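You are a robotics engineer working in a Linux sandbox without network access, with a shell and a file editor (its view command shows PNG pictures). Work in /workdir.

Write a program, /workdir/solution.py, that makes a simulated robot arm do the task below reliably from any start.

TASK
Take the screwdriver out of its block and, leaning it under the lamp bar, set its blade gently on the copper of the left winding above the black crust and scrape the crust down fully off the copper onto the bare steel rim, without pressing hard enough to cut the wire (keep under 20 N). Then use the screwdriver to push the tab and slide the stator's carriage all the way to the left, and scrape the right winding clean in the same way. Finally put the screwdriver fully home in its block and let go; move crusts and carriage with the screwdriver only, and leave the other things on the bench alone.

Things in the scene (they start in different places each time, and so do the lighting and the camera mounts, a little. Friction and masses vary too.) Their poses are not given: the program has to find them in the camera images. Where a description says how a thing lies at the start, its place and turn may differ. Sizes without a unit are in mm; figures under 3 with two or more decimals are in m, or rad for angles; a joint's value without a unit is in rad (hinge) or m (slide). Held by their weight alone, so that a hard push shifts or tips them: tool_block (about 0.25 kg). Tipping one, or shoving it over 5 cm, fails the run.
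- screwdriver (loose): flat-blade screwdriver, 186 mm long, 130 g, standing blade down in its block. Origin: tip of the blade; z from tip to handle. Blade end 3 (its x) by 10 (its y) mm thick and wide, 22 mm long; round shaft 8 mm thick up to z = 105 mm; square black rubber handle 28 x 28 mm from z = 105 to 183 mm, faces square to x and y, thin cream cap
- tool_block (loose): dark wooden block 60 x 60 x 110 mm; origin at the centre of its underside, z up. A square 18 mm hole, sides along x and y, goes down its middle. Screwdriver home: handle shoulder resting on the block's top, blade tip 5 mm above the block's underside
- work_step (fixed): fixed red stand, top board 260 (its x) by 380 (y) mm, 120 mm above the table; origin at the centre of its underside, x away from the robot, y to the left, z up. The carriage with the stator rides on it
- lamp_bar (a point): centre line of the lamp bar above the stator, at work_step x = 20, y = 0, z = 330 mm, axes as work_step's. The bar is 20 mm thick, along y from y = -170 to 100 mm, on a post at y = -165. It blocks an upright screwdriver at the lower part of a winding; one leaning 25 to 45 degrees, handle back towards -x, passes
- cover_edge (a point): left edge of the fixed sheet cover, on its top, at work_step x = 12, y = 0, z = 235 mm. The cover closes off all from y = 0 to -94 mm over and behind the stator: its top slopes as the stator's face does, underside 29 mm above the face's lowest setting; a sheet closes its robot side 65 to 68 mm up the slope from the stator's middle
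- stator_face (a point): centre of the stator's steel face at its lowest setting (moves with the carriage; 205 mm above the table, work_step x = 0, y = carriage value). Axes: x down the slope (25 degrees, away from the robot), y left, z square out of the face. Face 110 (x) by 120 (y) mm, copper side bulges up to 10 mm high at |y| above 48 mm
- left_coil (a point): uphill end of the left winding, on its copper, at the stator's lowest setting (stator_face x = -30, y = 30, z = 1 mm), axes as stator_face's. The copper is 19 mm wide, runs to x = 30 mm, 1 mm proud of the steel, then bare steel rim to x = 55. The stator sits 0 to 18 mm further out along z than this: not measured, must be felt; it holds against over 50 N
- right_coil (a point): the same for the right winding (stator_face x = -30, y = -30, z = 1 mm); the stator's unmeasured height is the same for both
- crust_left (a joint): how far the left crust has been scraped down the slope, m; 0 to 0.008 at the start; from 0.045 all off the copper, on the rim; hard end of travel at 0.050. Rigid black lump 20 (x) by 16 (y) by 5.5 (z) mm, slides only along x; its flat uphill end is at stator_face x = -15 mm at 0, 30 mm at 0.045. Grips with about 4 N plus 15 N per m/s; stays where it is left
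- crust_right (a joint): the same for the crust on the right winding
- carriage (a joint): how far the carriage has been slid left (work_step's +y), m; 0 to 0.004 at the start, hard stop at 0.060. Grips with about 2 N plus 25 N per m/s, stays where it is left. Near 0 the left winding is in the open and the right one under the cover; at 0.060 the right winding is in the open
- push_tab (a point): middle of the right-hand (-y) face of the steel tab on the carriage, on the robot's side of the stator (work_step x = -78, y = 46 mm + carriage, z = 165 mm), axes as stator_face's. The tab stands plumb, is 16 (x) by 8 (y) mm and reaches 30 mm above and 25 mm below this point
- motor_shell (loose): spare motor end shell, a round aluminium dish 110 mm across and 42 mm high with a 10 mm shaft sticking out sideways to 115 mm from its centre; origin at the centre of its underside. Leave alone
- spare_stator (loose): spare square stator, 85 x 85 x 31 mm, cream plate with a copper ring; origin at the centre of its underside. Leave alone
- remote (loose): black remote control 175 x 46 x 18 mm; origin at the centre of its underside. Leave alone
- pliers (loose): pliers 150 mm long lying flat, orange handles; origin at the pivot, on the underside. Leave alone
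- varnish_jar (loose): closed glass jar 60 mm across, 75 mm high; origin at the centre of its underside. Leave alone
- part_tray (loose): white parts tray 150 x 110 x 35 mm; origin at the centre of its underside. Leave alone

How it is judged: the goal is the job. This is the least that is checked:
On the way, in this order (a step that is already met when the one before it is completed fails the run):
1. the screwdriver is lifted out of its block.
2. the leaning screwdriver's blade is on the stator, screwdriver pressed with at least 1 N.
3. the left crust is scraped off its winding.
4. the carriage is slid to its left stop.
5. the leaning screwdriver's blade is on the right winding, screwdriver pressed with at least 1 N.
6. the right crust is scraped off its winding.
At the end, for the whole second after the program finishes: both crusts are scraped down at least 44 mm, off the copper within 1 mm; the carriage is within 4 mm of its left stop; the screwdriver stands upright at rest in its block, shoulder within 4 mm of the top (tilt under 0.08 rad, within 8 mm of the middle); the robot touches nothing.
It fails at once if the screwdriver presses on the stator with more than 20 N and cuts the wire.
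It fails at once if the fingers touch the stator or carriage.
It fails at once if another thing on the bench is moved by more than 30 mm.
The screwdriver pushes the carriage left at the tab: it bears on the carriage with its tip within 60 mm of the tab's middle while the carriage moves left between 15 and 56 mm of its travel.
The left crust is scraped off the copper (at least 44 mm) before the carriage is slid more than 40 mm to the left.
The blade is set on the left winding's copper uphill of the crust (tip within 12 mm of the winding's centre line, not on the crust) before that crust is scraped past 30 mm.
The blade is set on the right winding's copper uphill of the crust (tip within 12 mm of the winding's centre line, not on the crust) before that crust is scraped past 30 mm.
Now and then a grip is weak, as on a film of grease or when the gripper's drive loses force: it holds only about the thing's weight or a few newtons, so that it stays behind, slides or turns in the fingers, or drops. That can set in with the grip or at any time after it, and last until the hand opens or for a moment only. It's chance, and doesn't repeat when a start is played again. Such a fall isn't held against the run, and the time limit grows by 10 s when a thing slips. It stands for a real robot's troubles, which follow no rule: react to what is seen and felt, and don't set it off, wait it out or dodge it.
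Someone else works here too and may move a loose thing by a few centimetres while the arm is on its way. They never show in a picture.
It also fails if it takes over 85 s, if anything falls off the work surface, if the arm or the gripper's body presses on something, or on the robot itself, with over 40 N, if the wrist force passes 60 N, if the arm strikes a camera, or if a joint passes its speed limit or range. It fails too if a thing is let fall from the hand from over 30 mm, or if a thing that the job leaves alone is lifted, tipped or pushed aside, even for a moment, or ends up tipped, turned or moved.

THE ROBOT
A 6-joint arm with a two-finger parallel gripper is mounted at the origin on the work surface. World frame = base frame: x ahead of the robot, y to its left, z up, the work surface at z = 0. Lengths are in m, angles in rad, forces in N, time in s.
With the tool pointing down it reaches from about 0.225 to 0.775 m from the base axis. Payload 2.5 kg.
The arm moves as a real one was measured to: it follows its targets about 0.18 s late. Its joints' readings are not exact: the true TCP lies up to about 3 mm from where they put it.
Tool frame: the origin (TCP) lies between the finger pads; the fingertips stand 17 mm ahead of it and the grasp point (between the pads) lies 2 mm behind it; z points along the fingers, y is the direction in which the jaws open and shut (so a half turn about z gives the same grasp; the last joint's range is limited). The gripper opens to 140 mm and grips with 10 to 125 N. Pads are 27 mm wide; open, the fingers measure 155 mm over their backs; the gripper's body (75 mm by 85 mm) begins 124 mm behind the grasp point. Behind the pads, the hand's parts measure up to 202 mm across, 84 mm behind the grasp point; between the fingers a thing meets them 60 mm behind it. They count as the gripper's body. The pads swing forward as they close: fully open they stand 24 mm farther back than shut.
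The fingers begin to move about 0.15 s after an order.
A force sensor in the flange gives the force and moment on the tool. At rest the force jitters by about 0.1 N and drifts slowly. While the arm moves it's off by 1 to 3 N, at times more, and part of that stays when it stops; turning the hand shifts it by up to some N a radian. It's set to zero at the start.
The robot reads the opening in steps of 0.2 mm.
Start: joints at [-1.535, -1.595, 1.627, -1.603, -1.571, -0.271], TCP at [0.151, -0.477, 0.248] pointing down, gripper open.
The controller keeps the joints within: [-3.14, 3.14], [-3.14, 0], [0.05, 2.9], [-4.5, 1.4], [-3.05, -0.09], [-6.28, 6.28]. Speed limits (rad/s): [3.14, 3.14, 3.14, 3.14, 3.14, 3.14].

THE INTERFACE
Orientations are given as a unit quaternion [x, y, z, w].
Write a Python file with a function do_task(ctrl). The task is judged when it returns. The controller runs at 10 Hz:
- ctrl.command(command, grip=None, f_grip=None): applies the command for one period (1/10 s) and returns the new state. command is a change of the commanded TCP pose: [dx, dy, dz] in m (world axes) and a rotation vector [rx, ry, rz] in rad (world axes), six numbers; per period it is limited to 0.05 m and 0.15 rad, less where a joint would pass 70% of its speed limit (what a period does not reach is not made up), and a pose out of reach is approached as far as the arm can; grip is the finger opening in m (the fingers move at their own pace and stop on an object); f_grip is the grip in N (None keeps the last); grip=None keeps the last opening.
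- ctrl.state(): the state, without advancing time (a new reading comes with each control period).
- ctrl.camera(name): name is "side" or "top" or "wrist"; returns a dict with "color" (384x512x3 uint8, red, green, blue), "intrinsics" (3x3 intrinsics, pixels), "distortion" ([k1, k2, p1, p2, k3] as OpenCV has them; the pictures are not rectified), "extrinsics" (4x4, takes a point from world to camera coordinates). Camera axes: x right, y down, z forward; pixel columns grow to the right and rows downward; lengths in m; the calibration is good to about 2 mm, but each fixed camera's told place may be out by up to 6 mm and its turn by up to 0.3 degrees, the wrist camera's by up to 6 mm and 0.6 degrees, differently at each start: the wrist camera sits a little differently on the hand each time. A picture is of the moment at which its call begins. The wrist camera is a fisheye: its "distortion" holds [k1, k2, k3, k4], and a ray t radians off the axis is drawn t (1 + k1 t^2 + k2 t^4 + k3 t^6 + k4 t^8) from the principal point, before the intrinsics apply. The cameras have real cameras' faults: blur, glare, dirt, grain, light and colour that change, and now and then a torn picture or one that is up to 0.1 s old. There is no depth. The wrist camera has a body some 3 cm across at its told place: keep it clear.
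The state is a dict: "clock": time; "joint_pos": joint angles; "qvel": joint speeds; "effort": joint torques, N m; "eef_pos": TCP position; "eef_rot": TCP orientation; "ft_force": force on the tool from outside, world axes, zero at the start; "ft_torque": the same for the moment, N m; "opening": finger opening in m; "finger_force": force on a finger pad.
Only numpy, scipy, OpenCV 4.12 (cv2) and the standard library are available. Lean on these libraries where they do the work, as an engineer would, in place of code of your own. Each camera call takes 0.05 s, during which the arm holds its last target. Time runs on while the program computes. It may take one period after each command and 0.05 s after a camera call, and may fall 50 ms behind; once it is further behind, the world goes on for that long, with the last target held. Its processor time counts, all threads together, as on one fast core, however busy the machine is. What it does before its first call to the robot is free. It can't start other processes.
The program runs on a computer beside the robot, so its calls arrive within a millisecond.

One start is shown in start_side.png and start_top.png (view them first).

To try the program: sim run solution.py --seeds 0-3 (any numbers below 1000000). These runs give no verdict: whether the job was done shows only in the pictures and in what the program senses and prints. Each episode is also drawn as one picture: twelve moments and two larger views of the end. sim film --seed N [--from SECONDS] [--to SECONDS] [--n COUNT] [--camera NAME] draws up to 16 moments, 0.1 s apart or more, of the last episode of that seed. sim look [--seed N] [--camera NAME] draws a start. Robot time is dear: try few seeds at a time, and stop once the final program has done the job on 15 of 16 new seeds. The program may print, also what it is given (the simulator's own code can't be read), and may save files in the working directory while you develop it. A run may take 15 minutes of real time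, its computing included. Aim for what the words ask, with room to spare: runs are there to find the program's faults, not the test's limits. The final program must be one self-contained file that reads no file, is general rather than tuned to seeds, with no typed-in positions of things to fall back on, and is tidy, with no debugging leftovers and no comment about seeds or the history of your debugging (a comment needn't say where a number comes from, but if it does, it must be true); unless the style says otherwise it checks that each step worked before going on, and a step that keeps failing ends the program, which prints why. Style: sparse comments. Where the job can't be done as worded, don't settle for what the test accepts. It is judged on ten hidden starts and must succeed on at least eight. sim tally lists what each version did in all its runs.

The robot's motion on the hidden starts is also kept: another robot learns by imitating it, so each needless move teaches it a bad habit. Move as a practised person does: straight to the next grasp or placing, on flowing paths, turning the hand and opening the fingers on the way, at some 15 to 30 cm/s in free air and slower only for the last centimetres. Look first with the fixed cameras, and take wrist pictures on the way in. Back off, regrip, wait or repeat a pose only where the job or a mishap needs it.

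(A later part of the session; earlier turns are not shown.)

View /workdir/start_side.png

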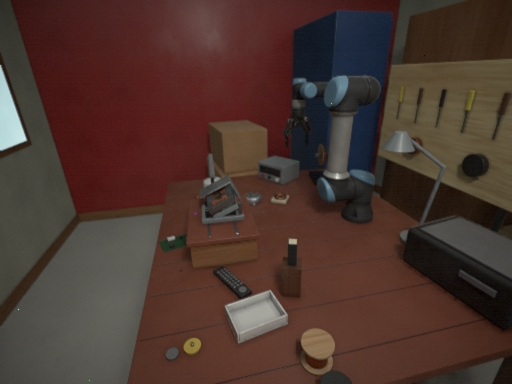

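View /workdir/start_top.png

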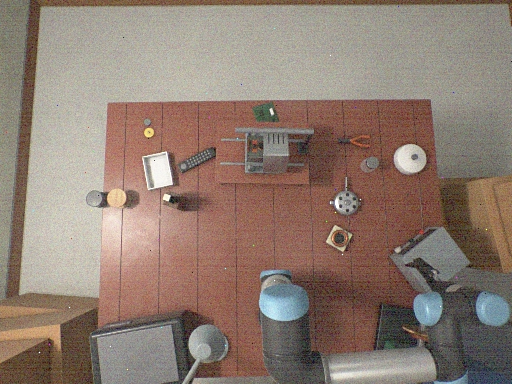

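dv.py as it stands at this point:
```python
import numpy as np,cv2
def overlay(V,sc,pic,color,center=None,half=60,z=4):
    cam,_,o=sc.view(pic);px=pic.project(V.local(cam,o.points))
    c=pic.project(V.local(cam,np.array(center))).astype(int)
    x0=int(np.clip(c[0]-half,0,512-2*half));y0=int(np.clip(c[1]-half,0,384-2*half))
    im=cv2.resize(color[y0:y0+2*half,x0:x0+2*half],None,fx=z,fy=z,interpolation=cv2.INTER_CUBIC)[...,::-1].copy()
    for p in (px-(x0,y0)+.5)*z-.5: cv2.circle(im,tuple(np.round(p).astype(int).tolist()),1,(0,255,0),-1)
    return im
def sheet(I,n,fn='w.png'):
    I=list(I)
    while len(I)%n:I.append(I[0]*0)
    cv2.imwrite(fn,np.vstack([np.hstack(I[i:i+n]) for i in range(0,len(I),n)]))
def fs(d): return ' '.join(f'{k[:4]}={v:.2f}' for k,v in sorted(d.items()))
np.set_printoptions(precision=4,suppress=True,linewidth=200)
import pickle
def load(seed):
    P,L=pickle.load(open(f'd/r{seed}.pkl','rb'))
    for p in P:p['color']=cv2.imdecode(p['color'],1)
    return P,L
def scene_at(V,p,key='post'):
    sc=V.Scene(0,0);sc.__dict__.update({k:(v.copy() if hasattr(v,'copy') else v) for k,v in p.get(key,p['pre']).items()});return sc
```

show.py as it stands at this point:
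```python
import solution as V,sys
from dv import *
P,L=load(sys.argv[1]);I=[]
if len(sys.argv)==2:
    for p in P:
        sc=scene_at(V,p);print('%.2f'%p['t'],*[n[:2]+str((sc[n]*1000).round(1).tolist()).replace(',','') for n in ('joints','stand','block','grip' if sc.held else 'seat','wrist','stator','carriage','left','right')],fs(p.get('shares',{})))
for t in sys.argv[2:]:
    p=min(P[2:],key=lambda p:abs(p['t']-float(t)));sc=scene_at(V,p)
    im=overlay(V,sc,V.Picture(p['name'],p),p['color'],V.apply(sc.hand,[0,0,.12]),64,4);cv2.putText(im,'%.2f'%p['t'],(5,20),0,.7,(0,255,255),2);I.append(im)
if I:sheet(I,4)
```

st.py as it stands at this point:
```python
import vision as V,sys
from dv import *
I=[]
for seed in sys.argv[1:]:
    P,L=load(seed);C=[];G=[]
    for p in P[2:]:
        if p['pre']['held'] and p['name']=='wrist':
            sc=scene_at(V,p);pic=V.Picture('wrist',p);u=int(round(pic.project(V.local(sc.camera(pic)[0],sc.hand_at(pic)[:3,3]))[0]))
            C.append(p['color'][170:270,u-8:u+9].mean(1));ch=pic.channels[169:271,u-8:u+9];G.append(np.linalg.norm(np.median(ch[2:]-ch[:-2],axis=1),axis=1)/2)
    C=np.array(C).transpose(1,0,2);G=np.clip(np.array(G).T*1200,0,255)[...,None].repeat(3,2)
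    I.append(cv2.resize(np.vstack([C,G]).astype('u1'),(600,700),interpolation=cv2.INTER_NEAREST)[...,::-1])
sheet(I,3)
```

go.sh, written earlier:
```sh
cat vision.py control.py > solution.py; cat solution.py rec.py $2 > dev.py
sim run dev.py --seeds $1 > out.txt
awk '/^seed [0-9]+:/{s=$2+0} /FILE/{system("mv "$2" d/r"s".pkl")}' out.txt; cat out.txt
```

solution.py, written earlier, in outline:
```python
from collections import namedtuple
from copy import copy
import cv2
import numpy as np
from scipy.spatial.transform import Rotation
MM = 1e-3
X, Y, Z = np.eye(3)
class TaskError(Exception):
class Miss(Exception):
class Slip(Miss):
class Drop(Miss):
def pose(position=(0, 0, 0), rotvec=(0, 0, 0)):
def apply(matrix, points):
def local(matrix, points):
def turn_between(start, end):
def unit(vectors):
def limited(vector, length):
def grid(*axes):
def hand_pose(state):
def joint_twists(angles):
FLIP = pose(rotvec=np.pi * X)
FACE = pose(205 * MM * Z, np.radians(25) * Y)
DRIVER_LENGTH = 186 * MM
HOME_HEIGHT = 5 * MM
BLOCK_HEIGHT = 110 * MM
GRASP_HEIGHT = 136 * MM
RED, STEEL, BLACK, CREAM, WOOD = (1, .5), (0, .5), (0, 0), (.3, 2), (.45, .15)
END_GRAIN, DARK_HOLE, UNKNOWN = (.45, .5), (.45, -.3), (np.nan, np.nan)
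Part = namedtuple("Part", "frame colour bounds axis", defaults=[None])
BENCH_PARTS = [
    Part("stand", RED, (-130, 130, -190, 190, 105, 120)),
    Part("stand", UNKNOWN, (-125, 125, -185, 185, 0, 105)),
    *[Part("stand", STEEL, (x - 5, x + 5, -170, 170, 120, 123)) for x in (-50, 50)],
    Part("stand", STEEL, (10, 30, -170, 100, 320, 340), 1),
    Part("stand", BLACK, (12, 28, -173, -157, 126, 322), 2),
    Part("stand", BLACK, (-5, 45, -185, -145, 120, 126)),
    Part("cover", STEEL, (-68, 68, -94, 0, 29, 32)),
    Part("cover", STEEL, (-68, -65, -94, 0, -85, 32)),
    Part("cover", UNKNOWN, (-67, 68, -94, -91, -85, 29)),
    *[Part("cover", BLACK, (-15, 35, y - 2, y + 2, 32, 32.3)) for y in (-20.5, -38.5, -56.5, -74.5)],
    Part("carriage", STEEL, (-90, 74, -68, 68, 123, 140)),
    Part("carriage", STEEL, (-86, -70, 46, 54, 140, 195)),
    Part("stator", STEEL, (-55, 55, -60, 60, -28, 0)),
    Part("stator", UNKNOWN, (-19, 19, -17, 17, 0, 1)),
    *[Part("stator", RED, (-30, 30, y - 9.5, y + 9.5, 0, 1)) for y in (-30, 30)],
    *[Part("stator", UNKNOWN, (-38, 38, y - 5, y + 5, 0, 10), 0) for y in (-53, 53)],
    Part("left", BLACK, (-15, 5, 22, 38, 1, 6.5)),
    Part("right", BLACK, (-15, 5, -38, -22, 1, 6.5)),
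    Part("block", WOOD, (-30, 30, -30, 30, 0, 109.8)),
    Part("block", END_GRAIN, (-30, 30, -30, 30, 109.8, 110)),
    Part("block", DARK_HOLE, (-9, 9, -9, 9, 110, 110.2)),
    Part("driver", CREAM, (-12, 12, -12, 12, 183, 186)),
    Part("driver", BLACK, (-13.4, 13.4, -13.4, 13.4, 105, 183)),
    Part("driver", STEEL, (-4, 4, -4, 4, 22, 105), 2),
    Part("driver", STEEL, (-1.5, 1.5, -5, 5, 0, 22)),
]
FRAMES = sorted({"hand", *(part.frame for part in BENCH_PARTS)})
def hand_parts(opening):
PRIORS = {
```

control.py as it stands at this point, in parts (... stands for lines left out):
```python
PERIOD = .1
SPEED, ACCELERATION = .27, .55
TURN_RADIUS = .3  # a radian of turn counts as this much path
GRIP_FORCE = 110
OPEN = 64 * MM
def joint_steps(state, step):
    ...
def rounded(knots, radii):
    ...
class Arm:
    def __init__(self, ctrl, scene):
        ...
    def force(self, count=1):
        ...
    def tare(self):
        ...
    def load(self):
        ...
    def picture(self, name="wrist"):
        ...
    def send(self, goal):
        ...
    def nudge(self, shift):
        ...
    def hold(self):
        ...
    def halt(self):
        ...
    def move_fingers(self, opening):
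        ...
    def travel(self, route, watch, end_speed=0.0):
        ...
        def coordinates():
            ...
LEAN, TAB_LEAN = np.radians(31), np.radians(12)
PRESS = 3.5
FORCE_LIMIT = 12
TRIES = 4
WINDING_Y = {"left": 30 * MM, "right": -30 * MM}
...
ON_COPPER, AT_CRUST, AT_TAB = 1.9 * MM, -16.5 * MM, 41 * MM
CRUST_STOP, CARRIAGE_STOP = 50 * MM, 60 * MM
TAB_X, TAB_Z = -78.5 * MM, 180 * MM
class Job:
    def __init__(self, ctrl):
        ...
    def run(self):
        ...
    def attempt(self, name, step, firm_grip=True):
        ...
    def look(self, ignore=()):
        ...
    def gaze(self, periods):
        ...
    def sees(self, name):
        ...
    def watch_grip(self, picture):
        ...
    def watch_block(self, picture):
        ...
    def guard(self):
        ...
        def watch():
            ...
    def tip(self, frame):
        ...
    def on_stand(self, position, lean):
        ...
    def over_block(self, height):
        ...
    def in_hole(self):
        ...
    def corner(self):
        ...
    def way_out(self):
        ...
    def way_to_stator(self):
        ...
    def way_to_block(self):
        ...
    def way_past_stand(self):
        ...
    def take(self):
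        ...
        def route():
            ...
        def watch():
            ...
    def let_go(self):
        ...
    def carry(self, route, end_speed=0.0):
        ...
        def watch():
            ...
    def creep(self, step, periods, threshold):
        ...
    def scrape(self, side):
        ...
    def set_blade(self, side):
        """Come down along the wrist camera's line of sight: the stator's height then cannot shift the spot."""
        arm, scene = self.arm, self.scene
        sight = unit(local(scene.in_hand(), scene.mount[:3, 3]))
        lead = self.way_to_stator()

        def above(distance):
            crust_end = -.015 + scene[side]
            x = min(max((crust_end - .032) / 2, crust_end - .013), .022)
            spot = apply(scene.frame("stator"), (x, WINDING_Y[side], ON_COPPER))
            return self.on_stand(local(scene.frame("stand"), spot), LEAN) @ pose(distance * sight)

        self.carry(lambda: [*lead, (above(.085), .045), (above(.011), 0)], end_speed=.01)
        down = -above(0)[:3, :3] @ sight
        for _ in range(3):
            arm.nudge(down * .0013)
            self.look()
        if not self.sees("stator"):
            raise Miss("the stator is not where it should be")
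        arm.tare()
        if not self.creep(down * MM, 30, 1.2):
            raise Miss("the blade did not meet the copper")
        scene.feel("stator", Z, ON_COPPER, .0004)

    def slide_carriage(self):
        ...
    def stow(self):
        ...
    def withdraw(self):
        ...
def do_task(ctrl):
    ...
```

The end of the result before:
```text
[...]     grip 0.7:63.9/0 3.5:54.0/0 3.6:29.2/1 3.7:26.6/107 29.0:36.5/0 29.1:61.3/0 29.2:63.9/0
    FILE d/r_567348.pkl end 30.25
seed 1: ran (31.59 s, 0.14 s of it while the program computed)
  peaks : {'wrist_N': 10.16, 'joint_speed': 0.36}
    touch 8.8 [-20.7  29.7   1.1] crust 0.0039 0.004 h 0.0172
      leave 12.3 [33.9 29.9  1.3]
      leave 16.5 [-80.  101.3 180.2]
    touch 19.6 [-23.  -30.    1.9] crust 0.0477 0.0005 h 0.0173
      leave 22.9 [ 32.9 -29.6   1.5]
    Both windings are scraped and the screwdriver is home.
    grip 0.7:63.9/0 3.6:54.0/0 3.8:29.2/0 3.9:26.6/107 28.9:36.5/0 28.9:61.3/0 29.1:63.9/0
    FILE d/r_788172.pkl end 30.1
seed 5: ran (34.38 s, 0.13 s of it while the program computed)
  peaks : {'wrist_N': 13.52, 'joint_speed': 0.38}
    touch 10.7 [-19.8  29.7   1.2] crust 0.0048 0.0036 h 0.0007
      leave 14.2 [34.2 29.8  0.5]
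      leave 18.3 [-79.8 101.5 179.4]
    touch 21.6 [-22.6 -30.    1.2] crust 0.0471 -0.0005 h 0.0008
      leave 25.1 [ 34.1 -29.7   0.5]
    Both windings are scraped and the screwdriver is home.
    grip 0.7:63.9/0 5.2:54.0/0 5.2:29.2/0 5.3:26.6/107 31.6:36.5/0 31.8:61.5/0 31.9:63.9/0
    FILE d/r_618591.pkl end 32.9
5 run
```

```bash
cd /workdir; cat > sp.py <<'E'
from dv import *
import sys
I=[]
for sd in sys.argv[1:]:
    P,L=load(sd);t=np.array([s['clock'] for _,s in L]);p=np.array([s['eef_pos'] for _,s in L]);v=np.r_[0,np.linalg.norm(np.diff(p,axis=0),axis=1)/np.diff(t)];f=np.array([np.linalg.norm(s['ft_force']) for _,s in L])
    im=np.full((260,2048,3),255,'u1');k=2040/t[-1]
    for x in range(0,int(t[-1])+1,2):cv2.line(im,(int(x*k),0),(int(x*k),260),(220,)*3);cv2.putText(im,str(x),(int(x*k),12),0,.45,(0,0,0))
    for y in (.1,.2,.3):cv2.line(im,(0,int(255-y*800)),(2048,int(255-y*800)),(220,)*3)
    cv2.polylines(im,[np.c_[t*k,255-v*800].astype('i4')],0,(200,0,0),2);cv2.polylines(im,[np.c_[t*k,255-f*8].astype('i4')],0,(0,0,220),1);I.append(im)
cv2.imwrite('w.png',np.vstack([cv2.imread('w.png')]+I))
E
python3 show.py 13 9.2 16 20.4 24.9 25.4 26.9 27.6 31.5; python3 sp.py 13 5
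```

View /workdir/w.png

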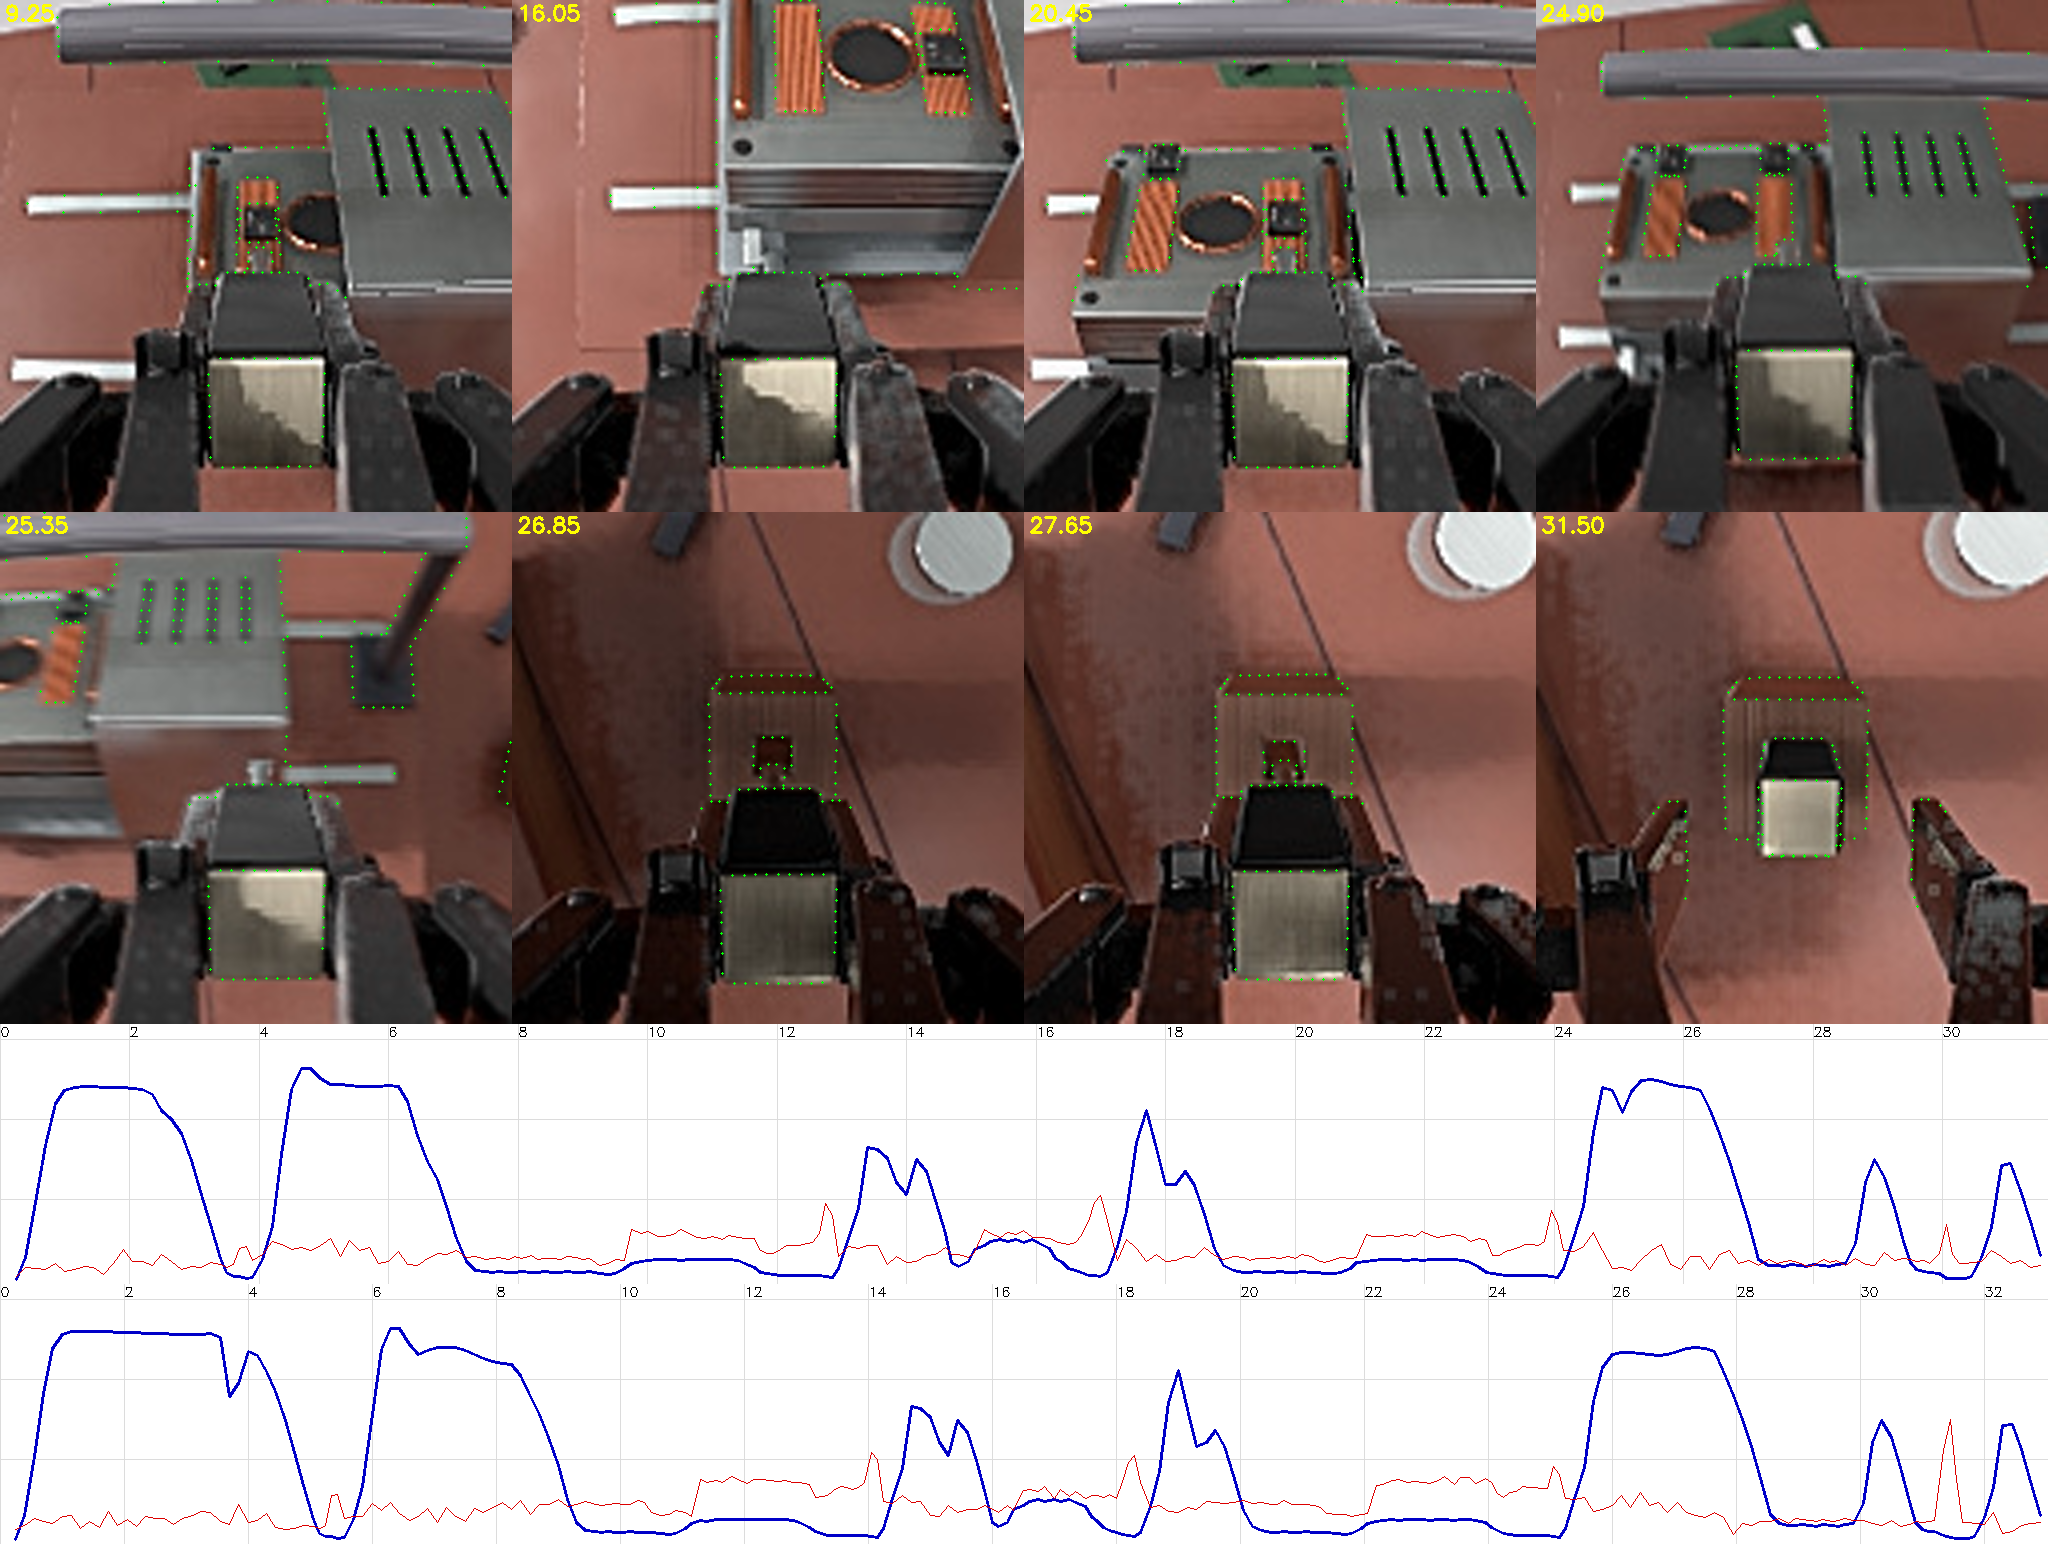

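```bash
cd /workdir; sed -i 's/(above(.011), 0)\], end_speed=.01)/(above(.011), 0)], end_speed=.015)/; s/arm.nudge(down \* .0013)/arm.nudge(down * .0018)/; s/self.creep(down \* MM, 30, 1.2)/self.creep(down * .0012, 25, 1.2)/' control.py
cat > inj_t.py <<'E'

T0,DUR,W=@@
_c0=_C.command
def _cmd(s,c,grip=None,f=None):
    t=s.job.arm.state['clock']
    if t>T0 and grip>.03: s.over=True
    on=T0<t<T0+DUR and not getattr(s,'over',False)
    r=_c0(s,c,W if on else grip,10 if on else f)
    return dict(r,finger_force=107) if on else r
_C.command=_cmd
E
cat > inj.sh <<'E'
sed "s/@@/$2/" inj_t.py > inj.py; echo "INJECT $2" | tee -a all.txt; sh go.sh $1 inj.py
E
sh inj.sh 0 9,99,.0279; sh inj.sh 1 3.85,99,.0285
```

```text
INJECT 9,99,.0279
seed 0: ran (32.92 s, 0.17 s of it while the program computed)
  peaks : {'wrist_N': 7.98, 'joint_speed': 0.37}
    touch 8.0 [-21.2  29.9   2.6] crust 0.0062 0.004 h 0.0106
      leave 11.7 [34.9 30.2  1.2]
      leave 15.9 [-80.1 102.4 179.9]
    touch 19.5 [-15.7 -30.   -3.4] crust 0.048 0.0036 h 0.0112
      leave 22.1 [ 31.  -29.8  -4.8]
    23.1 s, putting the screwdriver home: the screwdriver moved in the fingers
    Both windings are scraped and the screwdriver is home.
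    grip 0.7:63.9/0 3.5:54.0/0 3.6:29.2/1 3.7:26.6/107 9.2:27.0/78 9.3:28.0/5 15.8:28.0/11 16.1:28.0/3 30.1:38.0/0 30.2:62.1/0 30.4:63.9/0
    FILE d/r_567348.pkl end 31.4
1 run
INJECT 3.85,99,.0285
seed 1: ran (67.95 s, 0.3 s of it while the program computed)
  peaks : {'wrist_N': 12.14, 'joint_speed': 0.28}
    4.5 s, scraping the left winding: the screwdriver moved in the fingers
    touch 15.2 [-15.8  29.3  -4. ] crust 0.004 0.004 h 0.0171
    20.3 s, scraping the left winding: the crust was not felt to reach the end of its travel
      leave 20.4 [40.1 29.6 -4.1]
    20.6 s, scraping the left winding: the screwdriver moved in the fingers
      leave 21.1 [17.6 29.4 12.8]
    touch 35.4 [28.7 29.9 -6.6] crust 0.0481 0.004 h 0.0171
      leave 37.6 [37.2 29.9 -5.7]
    37.9 s, sliding the carriage: the screwdriver moved in the fingers
      leave 38.3 [11.5 29.9 16.4]
      leave 52.8 [-80.  101.5 179.9]
    touch 55.5 [-23.5 -30.2   2.5] crust 0.0494 0.0008 h 0.0171
      leave 59.0 [ 33.2 -29.9   2.2]
    Both windings are scraped and the screwdriver is home.
    grip 0.7:63.9/0 3.6:54.0/0 3.8:29.2/0 3.9:26.6/107 4.0:27.0/76 4.2:28.4/0 8.5:38.4/0 8.6:62.5/0 8.7:63.9/0 9.7:54.0/0 9.8:29.2/0 9.9:26.6/107 10.1:27.0/66 10.2:27.4/48 28.6:37.4/0 28.6:61.9/0 28.8:63.9/0 29.3:54.0/0 29.4:29.2/0 29.5:26.6/107 29.7:27.2/55 29.9:27.4/42 37.5:26.6/107 46.0:36.5/0 46.0:61.3/0 46.1:63.9/0 46.7:54.0/0 46.8:29.2/0 46.9:26.6/107 65.0:36.5/0 65.2:61.5/0 65.2:63.9/0
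    FILE d/r_788172.pkl end 66.3
1 run
```

```bash
cd /workdir; cat > gr.py <<'E'
import solution as V,sys
from dv import *
P,L=load(sys.argv[1]);Q={s['clock']:s for _,s in L}
for p in P[2:]:
    if float(sys.argv[2])<=p['t']<=float(sys.argv[3]) and p['name']=='wrist':
        sc=scene_at(V,p);pic=V.Picture('wrist',p);s=Q[p['t']];tip=sc.frame('driver')[:3,3]
        print('%.2f'%p['t'],int(sc.held),'row %.1f'%V.cap_row(sc,pic),(sc['grip'][[0,2,4]]*1000).round(1),*[(V.local(sc.frame(f),tip)*1000).round(1) for f in ('stator','block')],s['ft_force'].round(1),round(s['finger_force']),round(p.get('shares',{}).get('driver',0),2))
E
python3 gr.py 1 3.9 16 | awk 'NR<12||NR%2'; python3 gr.py 1 16 28.6 | awk 'NR%4==0';  python3 gr.py 0 8 30 | awk 'NR%4==0'; python3 st.py 0 1; cp w.png w1.png; python3 show.py 1 4.8 8 9.5 10.2 13.5 15.3 19 35.4; python3 -c "
import cv2,numpy as np
cv2.imwrite('w.png',np.vstack([cv2.resize(cv2.imread('w1.png')[:350,:1200],(2048,400)),cv2.imread('w.png')]))"
```

View /workdir/w.png

```text
4.05 1 row 218.1 [0.  0.  0.2] [ -80.7 -353.2 -274.9] [-0.2  0.1  5.1] [ 1.3  4.6 -2.2] 76 1.0
4.20 1 row 216.9 [-0.1 -0.4 -1.7] [ -82.  -353.2 -271.8] [0.1 0.1 8.5] [ 1.2  3.6 -0.8] 0 0.75
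4.35 1 row 214.9 [-0.  -0.7 -2.6] [ -86.  -353.2 -263.1] [ 0.2  0.2 18.1] [ 1.7  3.8 -1.5] 0 0.64
4.50 1 row 208.4 [-0.  -0.7 -2.6] [ -95.6 -353.5 -241.8] [ 0.6 -0.1 41.4] [ 1.4  5.  -1.4] 0 0
4.75 1 row 197.0 [  1.4 -70.9  16.3] [ -84.6 -353.8 -266.5] [ 0.2 -0.5 14.4] [1.8 4.2 1. ] 0 0.92
4.90 1 row 196.2 [  1.3 -74.9  14.4] [ -84.9 -353.3 -266.3] [-0.1 -0.1 14.6] [1.3 3.9 0.2] 0 0.86
5.05 1 row 196.1 [  1.  -78.5  11.6] [ -83.6 -353.1 -268.8] [-0.   0.1 11.8] [ 1.5  3.8 -0.1] 0 0.9
5.60 1 row 195.0 [  1.2 -80.8  16.9] [ -81.5 -352.8 -273.5] [-0.3  0.3  6.6] [1.2 4.1 0.1] 0 1.0
5.95 1 row 195.1 [  1.1 -81.3  14.6] [ -80.1 -352.7 -276.1] [-0.1  0.4  3.7] [0.9 4.  0.1] 0 1.0
6.30 1 row 195.0 [  0.9 -80.9   9.9] [ -78.8 -352.8 -277.7] [0.4 0.5 1.7] [1.2 3.9 0.1] 0 1.0
6.65 1 row 196.0 [  0.7 -80.2   5.5] [ -77.8 -352.8 -279. ] [0.8 0.6 0.1] [1.3 3.9 0.3] 0 0.98
7.35 1 row 196.9 [  0.4 -78.1  -0.4] [ -76.3 -352.8 -281.1] [ 1.3  0.7 -2.5] [0.9 3.5 0.4] 0 0.9
8.05 1 row 197.1 [  0.1 -75.5  -4.4] [ -75.2 -352.7 -282.8] [ 1.6  0.8 -4.5] [1.2 4.1 0.3] 0 0.98
8.85 0 row 223.0 [  0.1 -75.5  -4.6] [ -80.8 -352.6 -274.9] [-0.1  0.5  5. ] [1.4 3.5 1.1] 0 0.48
9.15 0 row 226.1 [  0.1 -75.5  -4.6] [ -80.7 -352.5 -274.9] [-0.1  0.5  5. ] [1.4 4.  1.2] 0 0.5
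9.45 0 row 215.8 [  0.2 -75.5  -4.7] [ -80.7 -352.5 -274.9] [-0.1  0.5  5. ] [ 1.1  4.3 -0.2] 0 0.69
10.25 1 row 218.1 [ 0.2 -0.1  0.1] [ -82.6 -352.2 -271.5] [-0.4  0.6  8.8] [ 1.6  3.9 -2. ] 48 1.0
10.55 1 row 218.1 [ 0.3 -0.1  0. ] [ -96.2 -352.5 -241.4] [ 0.1  0.5 42. ] [ 1.2  2.8 -4.7] 48 1.0
10.85 1 row 218.0 [ 0.3 -0.1  0.2] [-127.  -353.3 -172.9] [  1.4   0.1 117.1] [ 0.1  5.1 -1.6] 48 0.96
11.15 1 row 218.0 [0.4 0.  0.1] [-153.1 -332.5 -105.2] [  0.6  21.5 189.7] [ 2.5  2.3 -1.5] 48 0.94
11.45 1 row 218.0 [0.4 0.1 0.8] [-157.7 -274.9  -66.2] [ -3.2  80.4 227.2] [ 1.5  2.3 -2. ] 48 0.98
11.75 1 row 217.9 [0.4 0.3 1. ] [-154.2 -210.5  -36.2] [ -5.4 146.9 252.9] [ 0.7  2.4 -0.5] 48 0.98
12.05 1 row 217.9 [0.4 0.4 1.3] [-142.  -143.5   -7.8] [ -1.6 217.6 273.5] [ 1.4  3.1 -0.8] 48 1.0
12.35 1 row 217.9 [0.5 0.5 1.6] [-121.1  -75.9   18.5] [  8.8 290.9 288.5] [ 0.7  3.  -1.2] 48 1.0
12.65 1 row 217.8 [0.5 0.6 1.6] [-96.7 -11.4  42.9] [ 22.3 361.8 300.4] [-0.7  4.   2. ] 48 0.86
12.95 1 row 217.8 [0.5 0.6 1.6] [-63.1  25.4  37.9] [ 39.4 405.1 281.5] [-0.5  5.3  1.6] 48 0.98
13.25 1 row 218.1 [0.4 0.6 2. ] [-37.8  29.6  16.7] [ 51.6 413.2 251.7] [0.1 5.3 0.1] 48 1.0
13.55 1 row 218.1 [0.4 0.6 2.5] [-29.   29.7   8.5] [ 55.8 414.6 240.5] [-0.8  4.6  0.3] 48 1.0
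14.05 1 row 218.1 [0.3 0.6 2.8] [-24.6  29.5   4.1] [ 58.  415.1 234.6] [-0.8  4.3  0.2] 48 1.0
14.75 1 row 218.9 [0.3 0.5 2.5] [-19.4  29.4  -0.8] [ 60.5 415.8 227.9] [-0.5  4.3  0.5] 47 0.96
15.25 1 row 219.1 [0.7 1.4 2.7] [-17.   29.2  -1.7] [ 62.2 416.4 225.8] [-3.8  4.1  4.6] 47 0.71
15.75 1 row 220.0 [0.7 1.4 2.6] [-11.3  29.2  -3. ] [ 66.6 417.6 222.2] [-4.4  4.5  4.3] 47 0.66
16.75 1 row 220.1 [0.7 1.4 2.2] [12.6 29.2 -3.5] [ 87.3 423.5 211.8] [-4.5  3.9  5.4] 47 0.72
20.65 1 row 228.0 [0.7 1.4 1.7] [35.4 29.7 -0.9] [108.  429.9 204.5] [-0.6  4.3 -1.1] 46 0
21.35 1 row 228.0 [ -2.8  11.7 -29.9] [ 9.9 29.4 18.3] [ 93.7 425.5 232.7] [-0.7  4.6 -2.1] 46 0.94
21.95 1 row 227.9 [ -2.8  11.9 -26.1] [-96.3  -1.8  39.2] [ 18.1 371.6 296.6] [-0.8  6.7 -0. ] 46 0.91
22.55 1 row 227.9 [ -2.7  11.7 -29.1] [-139.4 -139.5   -4.1] [  0.7 223.4 275.6] [ 0.1  5.5 -1. ] 46 0.98
23.15 1 row 228.0 [ -2.8  11.5 -31.1] [-156.9 -273.4  -59.2] [ -0.5  83.7 233. ] [ 0.6  4.9 -1.5] 46 0.96
23.75 1 row 228.0 [ -2.9  11.5 -29.9] [-145.1 -351.3 -134.7] [  0.4   2.8 159.7] [ 1.4  3.1 -1.3] 46 0.93
24.35 1 row 228.0 [ -2.8  11.5 -29.9] [-131.7 -354.1 -166.3] [ -0.1  -0.2 125.4] [ 1.4  3.3 -1. ] 46 0.89
25.75 1 row 228.0 [ -2.7  11.4 -29.9] [-121.6 -354.1 -187.9] [ -0.1  -0.2 101.5] [ 1.7  4.  -1.6] 46 0.94
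26.55 1 row 228.0 [ -2.6  11.7 -28.9] [-107.6 -354.2 -218. ] [-0.  -0.3 68.3] [ 0.7  3.4 -1.2] 46 0.96
27.55 1 row 228.1 [ -2.7  11.2 -30.3] [ -83.9 -353.9 -269.1] [-0.3  0.  12. ] [ 1.5  3.6 -1.4] 46 0.95
8.95 1 row 218.9 [0.6 0.1 4.6] [-3.3 29.9  1.9] [237.7 251.6 217.9] [-7.9 -2.   3. ] 108 0.92
9.95 1 row 218.9 [0.7 0.1 4.6] [20.8 29.9  1.8] [257.8 243.3 207.6] [-7.7 -1.9  1.9] 5 1.0
12.05 1 row 218.9 [0.7 0.2 4.3] [16.5 30.2 13.1] [258.6 243.2 219.7] [-3.6 -1.7 -7. ] 4 0.98
12.65 1 row 218.9 [0.7 0.2 4.2] [-88.6  28.5  16.6] [171.3 277.5 267.4] [-4.9 -1.5  0.6] 4 0.98
13.25 1 row 219.0 [0.7 0.2 3.8] [-67.6  28.8 -57. ] [159.5 282.6 191.8] [-4.9 -1.6 -2.7] 4 0.96
14.35 1 row 219.0 [0.7 0.2 3.5] [-61.3  41.  -67.2] [171.9 311.9 180. ] [-5.1 -5.8 -2.1] 8 0.96
16.15 1 row 218.9 [0.7 0.2 3. ] [-65.3  40.4 -62.6] [184.5 348.4 185.9] [-4.2 -1.5 -4. ] 3 0.98
16.75 1 row 218.9 [0.7 0.3 2.7] [-101.     6.1   21.9] [174.7 315.5 277.6] [-5.4 -0.8 -1.9] 3 1.0
17.35 1 row 218.9 [0.7 0.3 2.8] [-44.3 -29.3  23.9] [209.7 262.9 255.5] [-4.4 -2.2 -4.4] 3 0.96
17.95 1 row 218.9 [0.7 0.3 2.8] [-27.4 -30.    7.4] [217.2 259.1 233.4] [-4.4 -1.3 -3.3] 3 0.98
19.35 1 row 219.8 [0.7 0.2 2.6] [-16.7 -30.1  -3. ] [222.1 256.9 219.5] [-4.3 -2.1 -3.6] 3 0.84
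20.25 1 row 219.9 [0.9 0.6 2.8] [ -5.  -30.   -3.6] [231.8 253.1 213.9] [-7.6 -1.5  1.3] 3 0.84
21.25 1 row 220.1 [0.9 0.6 2.4] [ 19.1 -30.   -4.4] [251.7 245.  203. ] [-6.9 -1.8  1.8] 3 0.8
22.45 1 row 220.8 [0.9 0.6 2.2] [ 12.4 -29.8   7.5] [250.8 245.5 216.6] [-3.2 -1.5 -5.9] 3 0.79
23.05 1 row 221.0 [0.9 0.6 2.1] [-95.2 -70.9  43.2] [159.1 238.6 294.5] [-6.4 -0.6 -1.2] 3 0
23.75 1 row 221.0 [  1.5   0.6 -18.9] [-104.8 -126.9   33.7] [126.2 191.5 289.9] [-5.   0.3 -2.9] 3 0.96
24.35 1 row 220.0 [  2.3   1.3 -30.9] [-112.2 -240.1   -2.3] [ 63.   95.  260.4] [-6.  -1.5 -0.5] 3 0.9
24.95 1 row 221.0 [  2.5   1.9 -32.1] [-101.9 -335.9  -65.3] [ 10.5  12.9 199. ] [-5.8 -3.2 -0.9] 3 0.88
25.55 1 row 221.0 [  2.2   1.2 -35.7] [ -77.1 -351.7 -129.7] [  0.2  -0.1 130.1] [-5.9 -4.  -1.7] 3 0.97
26.75 1 row 220.9 [  1.9   1.  -34.9] [ -67.7 -352.1 -150.9] [ -0.4  -0.3 107. ] [-6.2 -4.  -1.3] 3 0.95
27.75 1 row 220.9 [  1.6   1.  -34.4] [ -58.6 -352.4 -170.4] [-0.4 -0.5 85.5] [-6.4 -3.6  1.2] 3 0.96
28.35 1 row 220.9 [  1.8   1.  -39.1] [ -30.7 -351.4 -229.1] [ 0.4  0.2 20.4] [-6.1 -3.2 -1.7] 3 1.0
```

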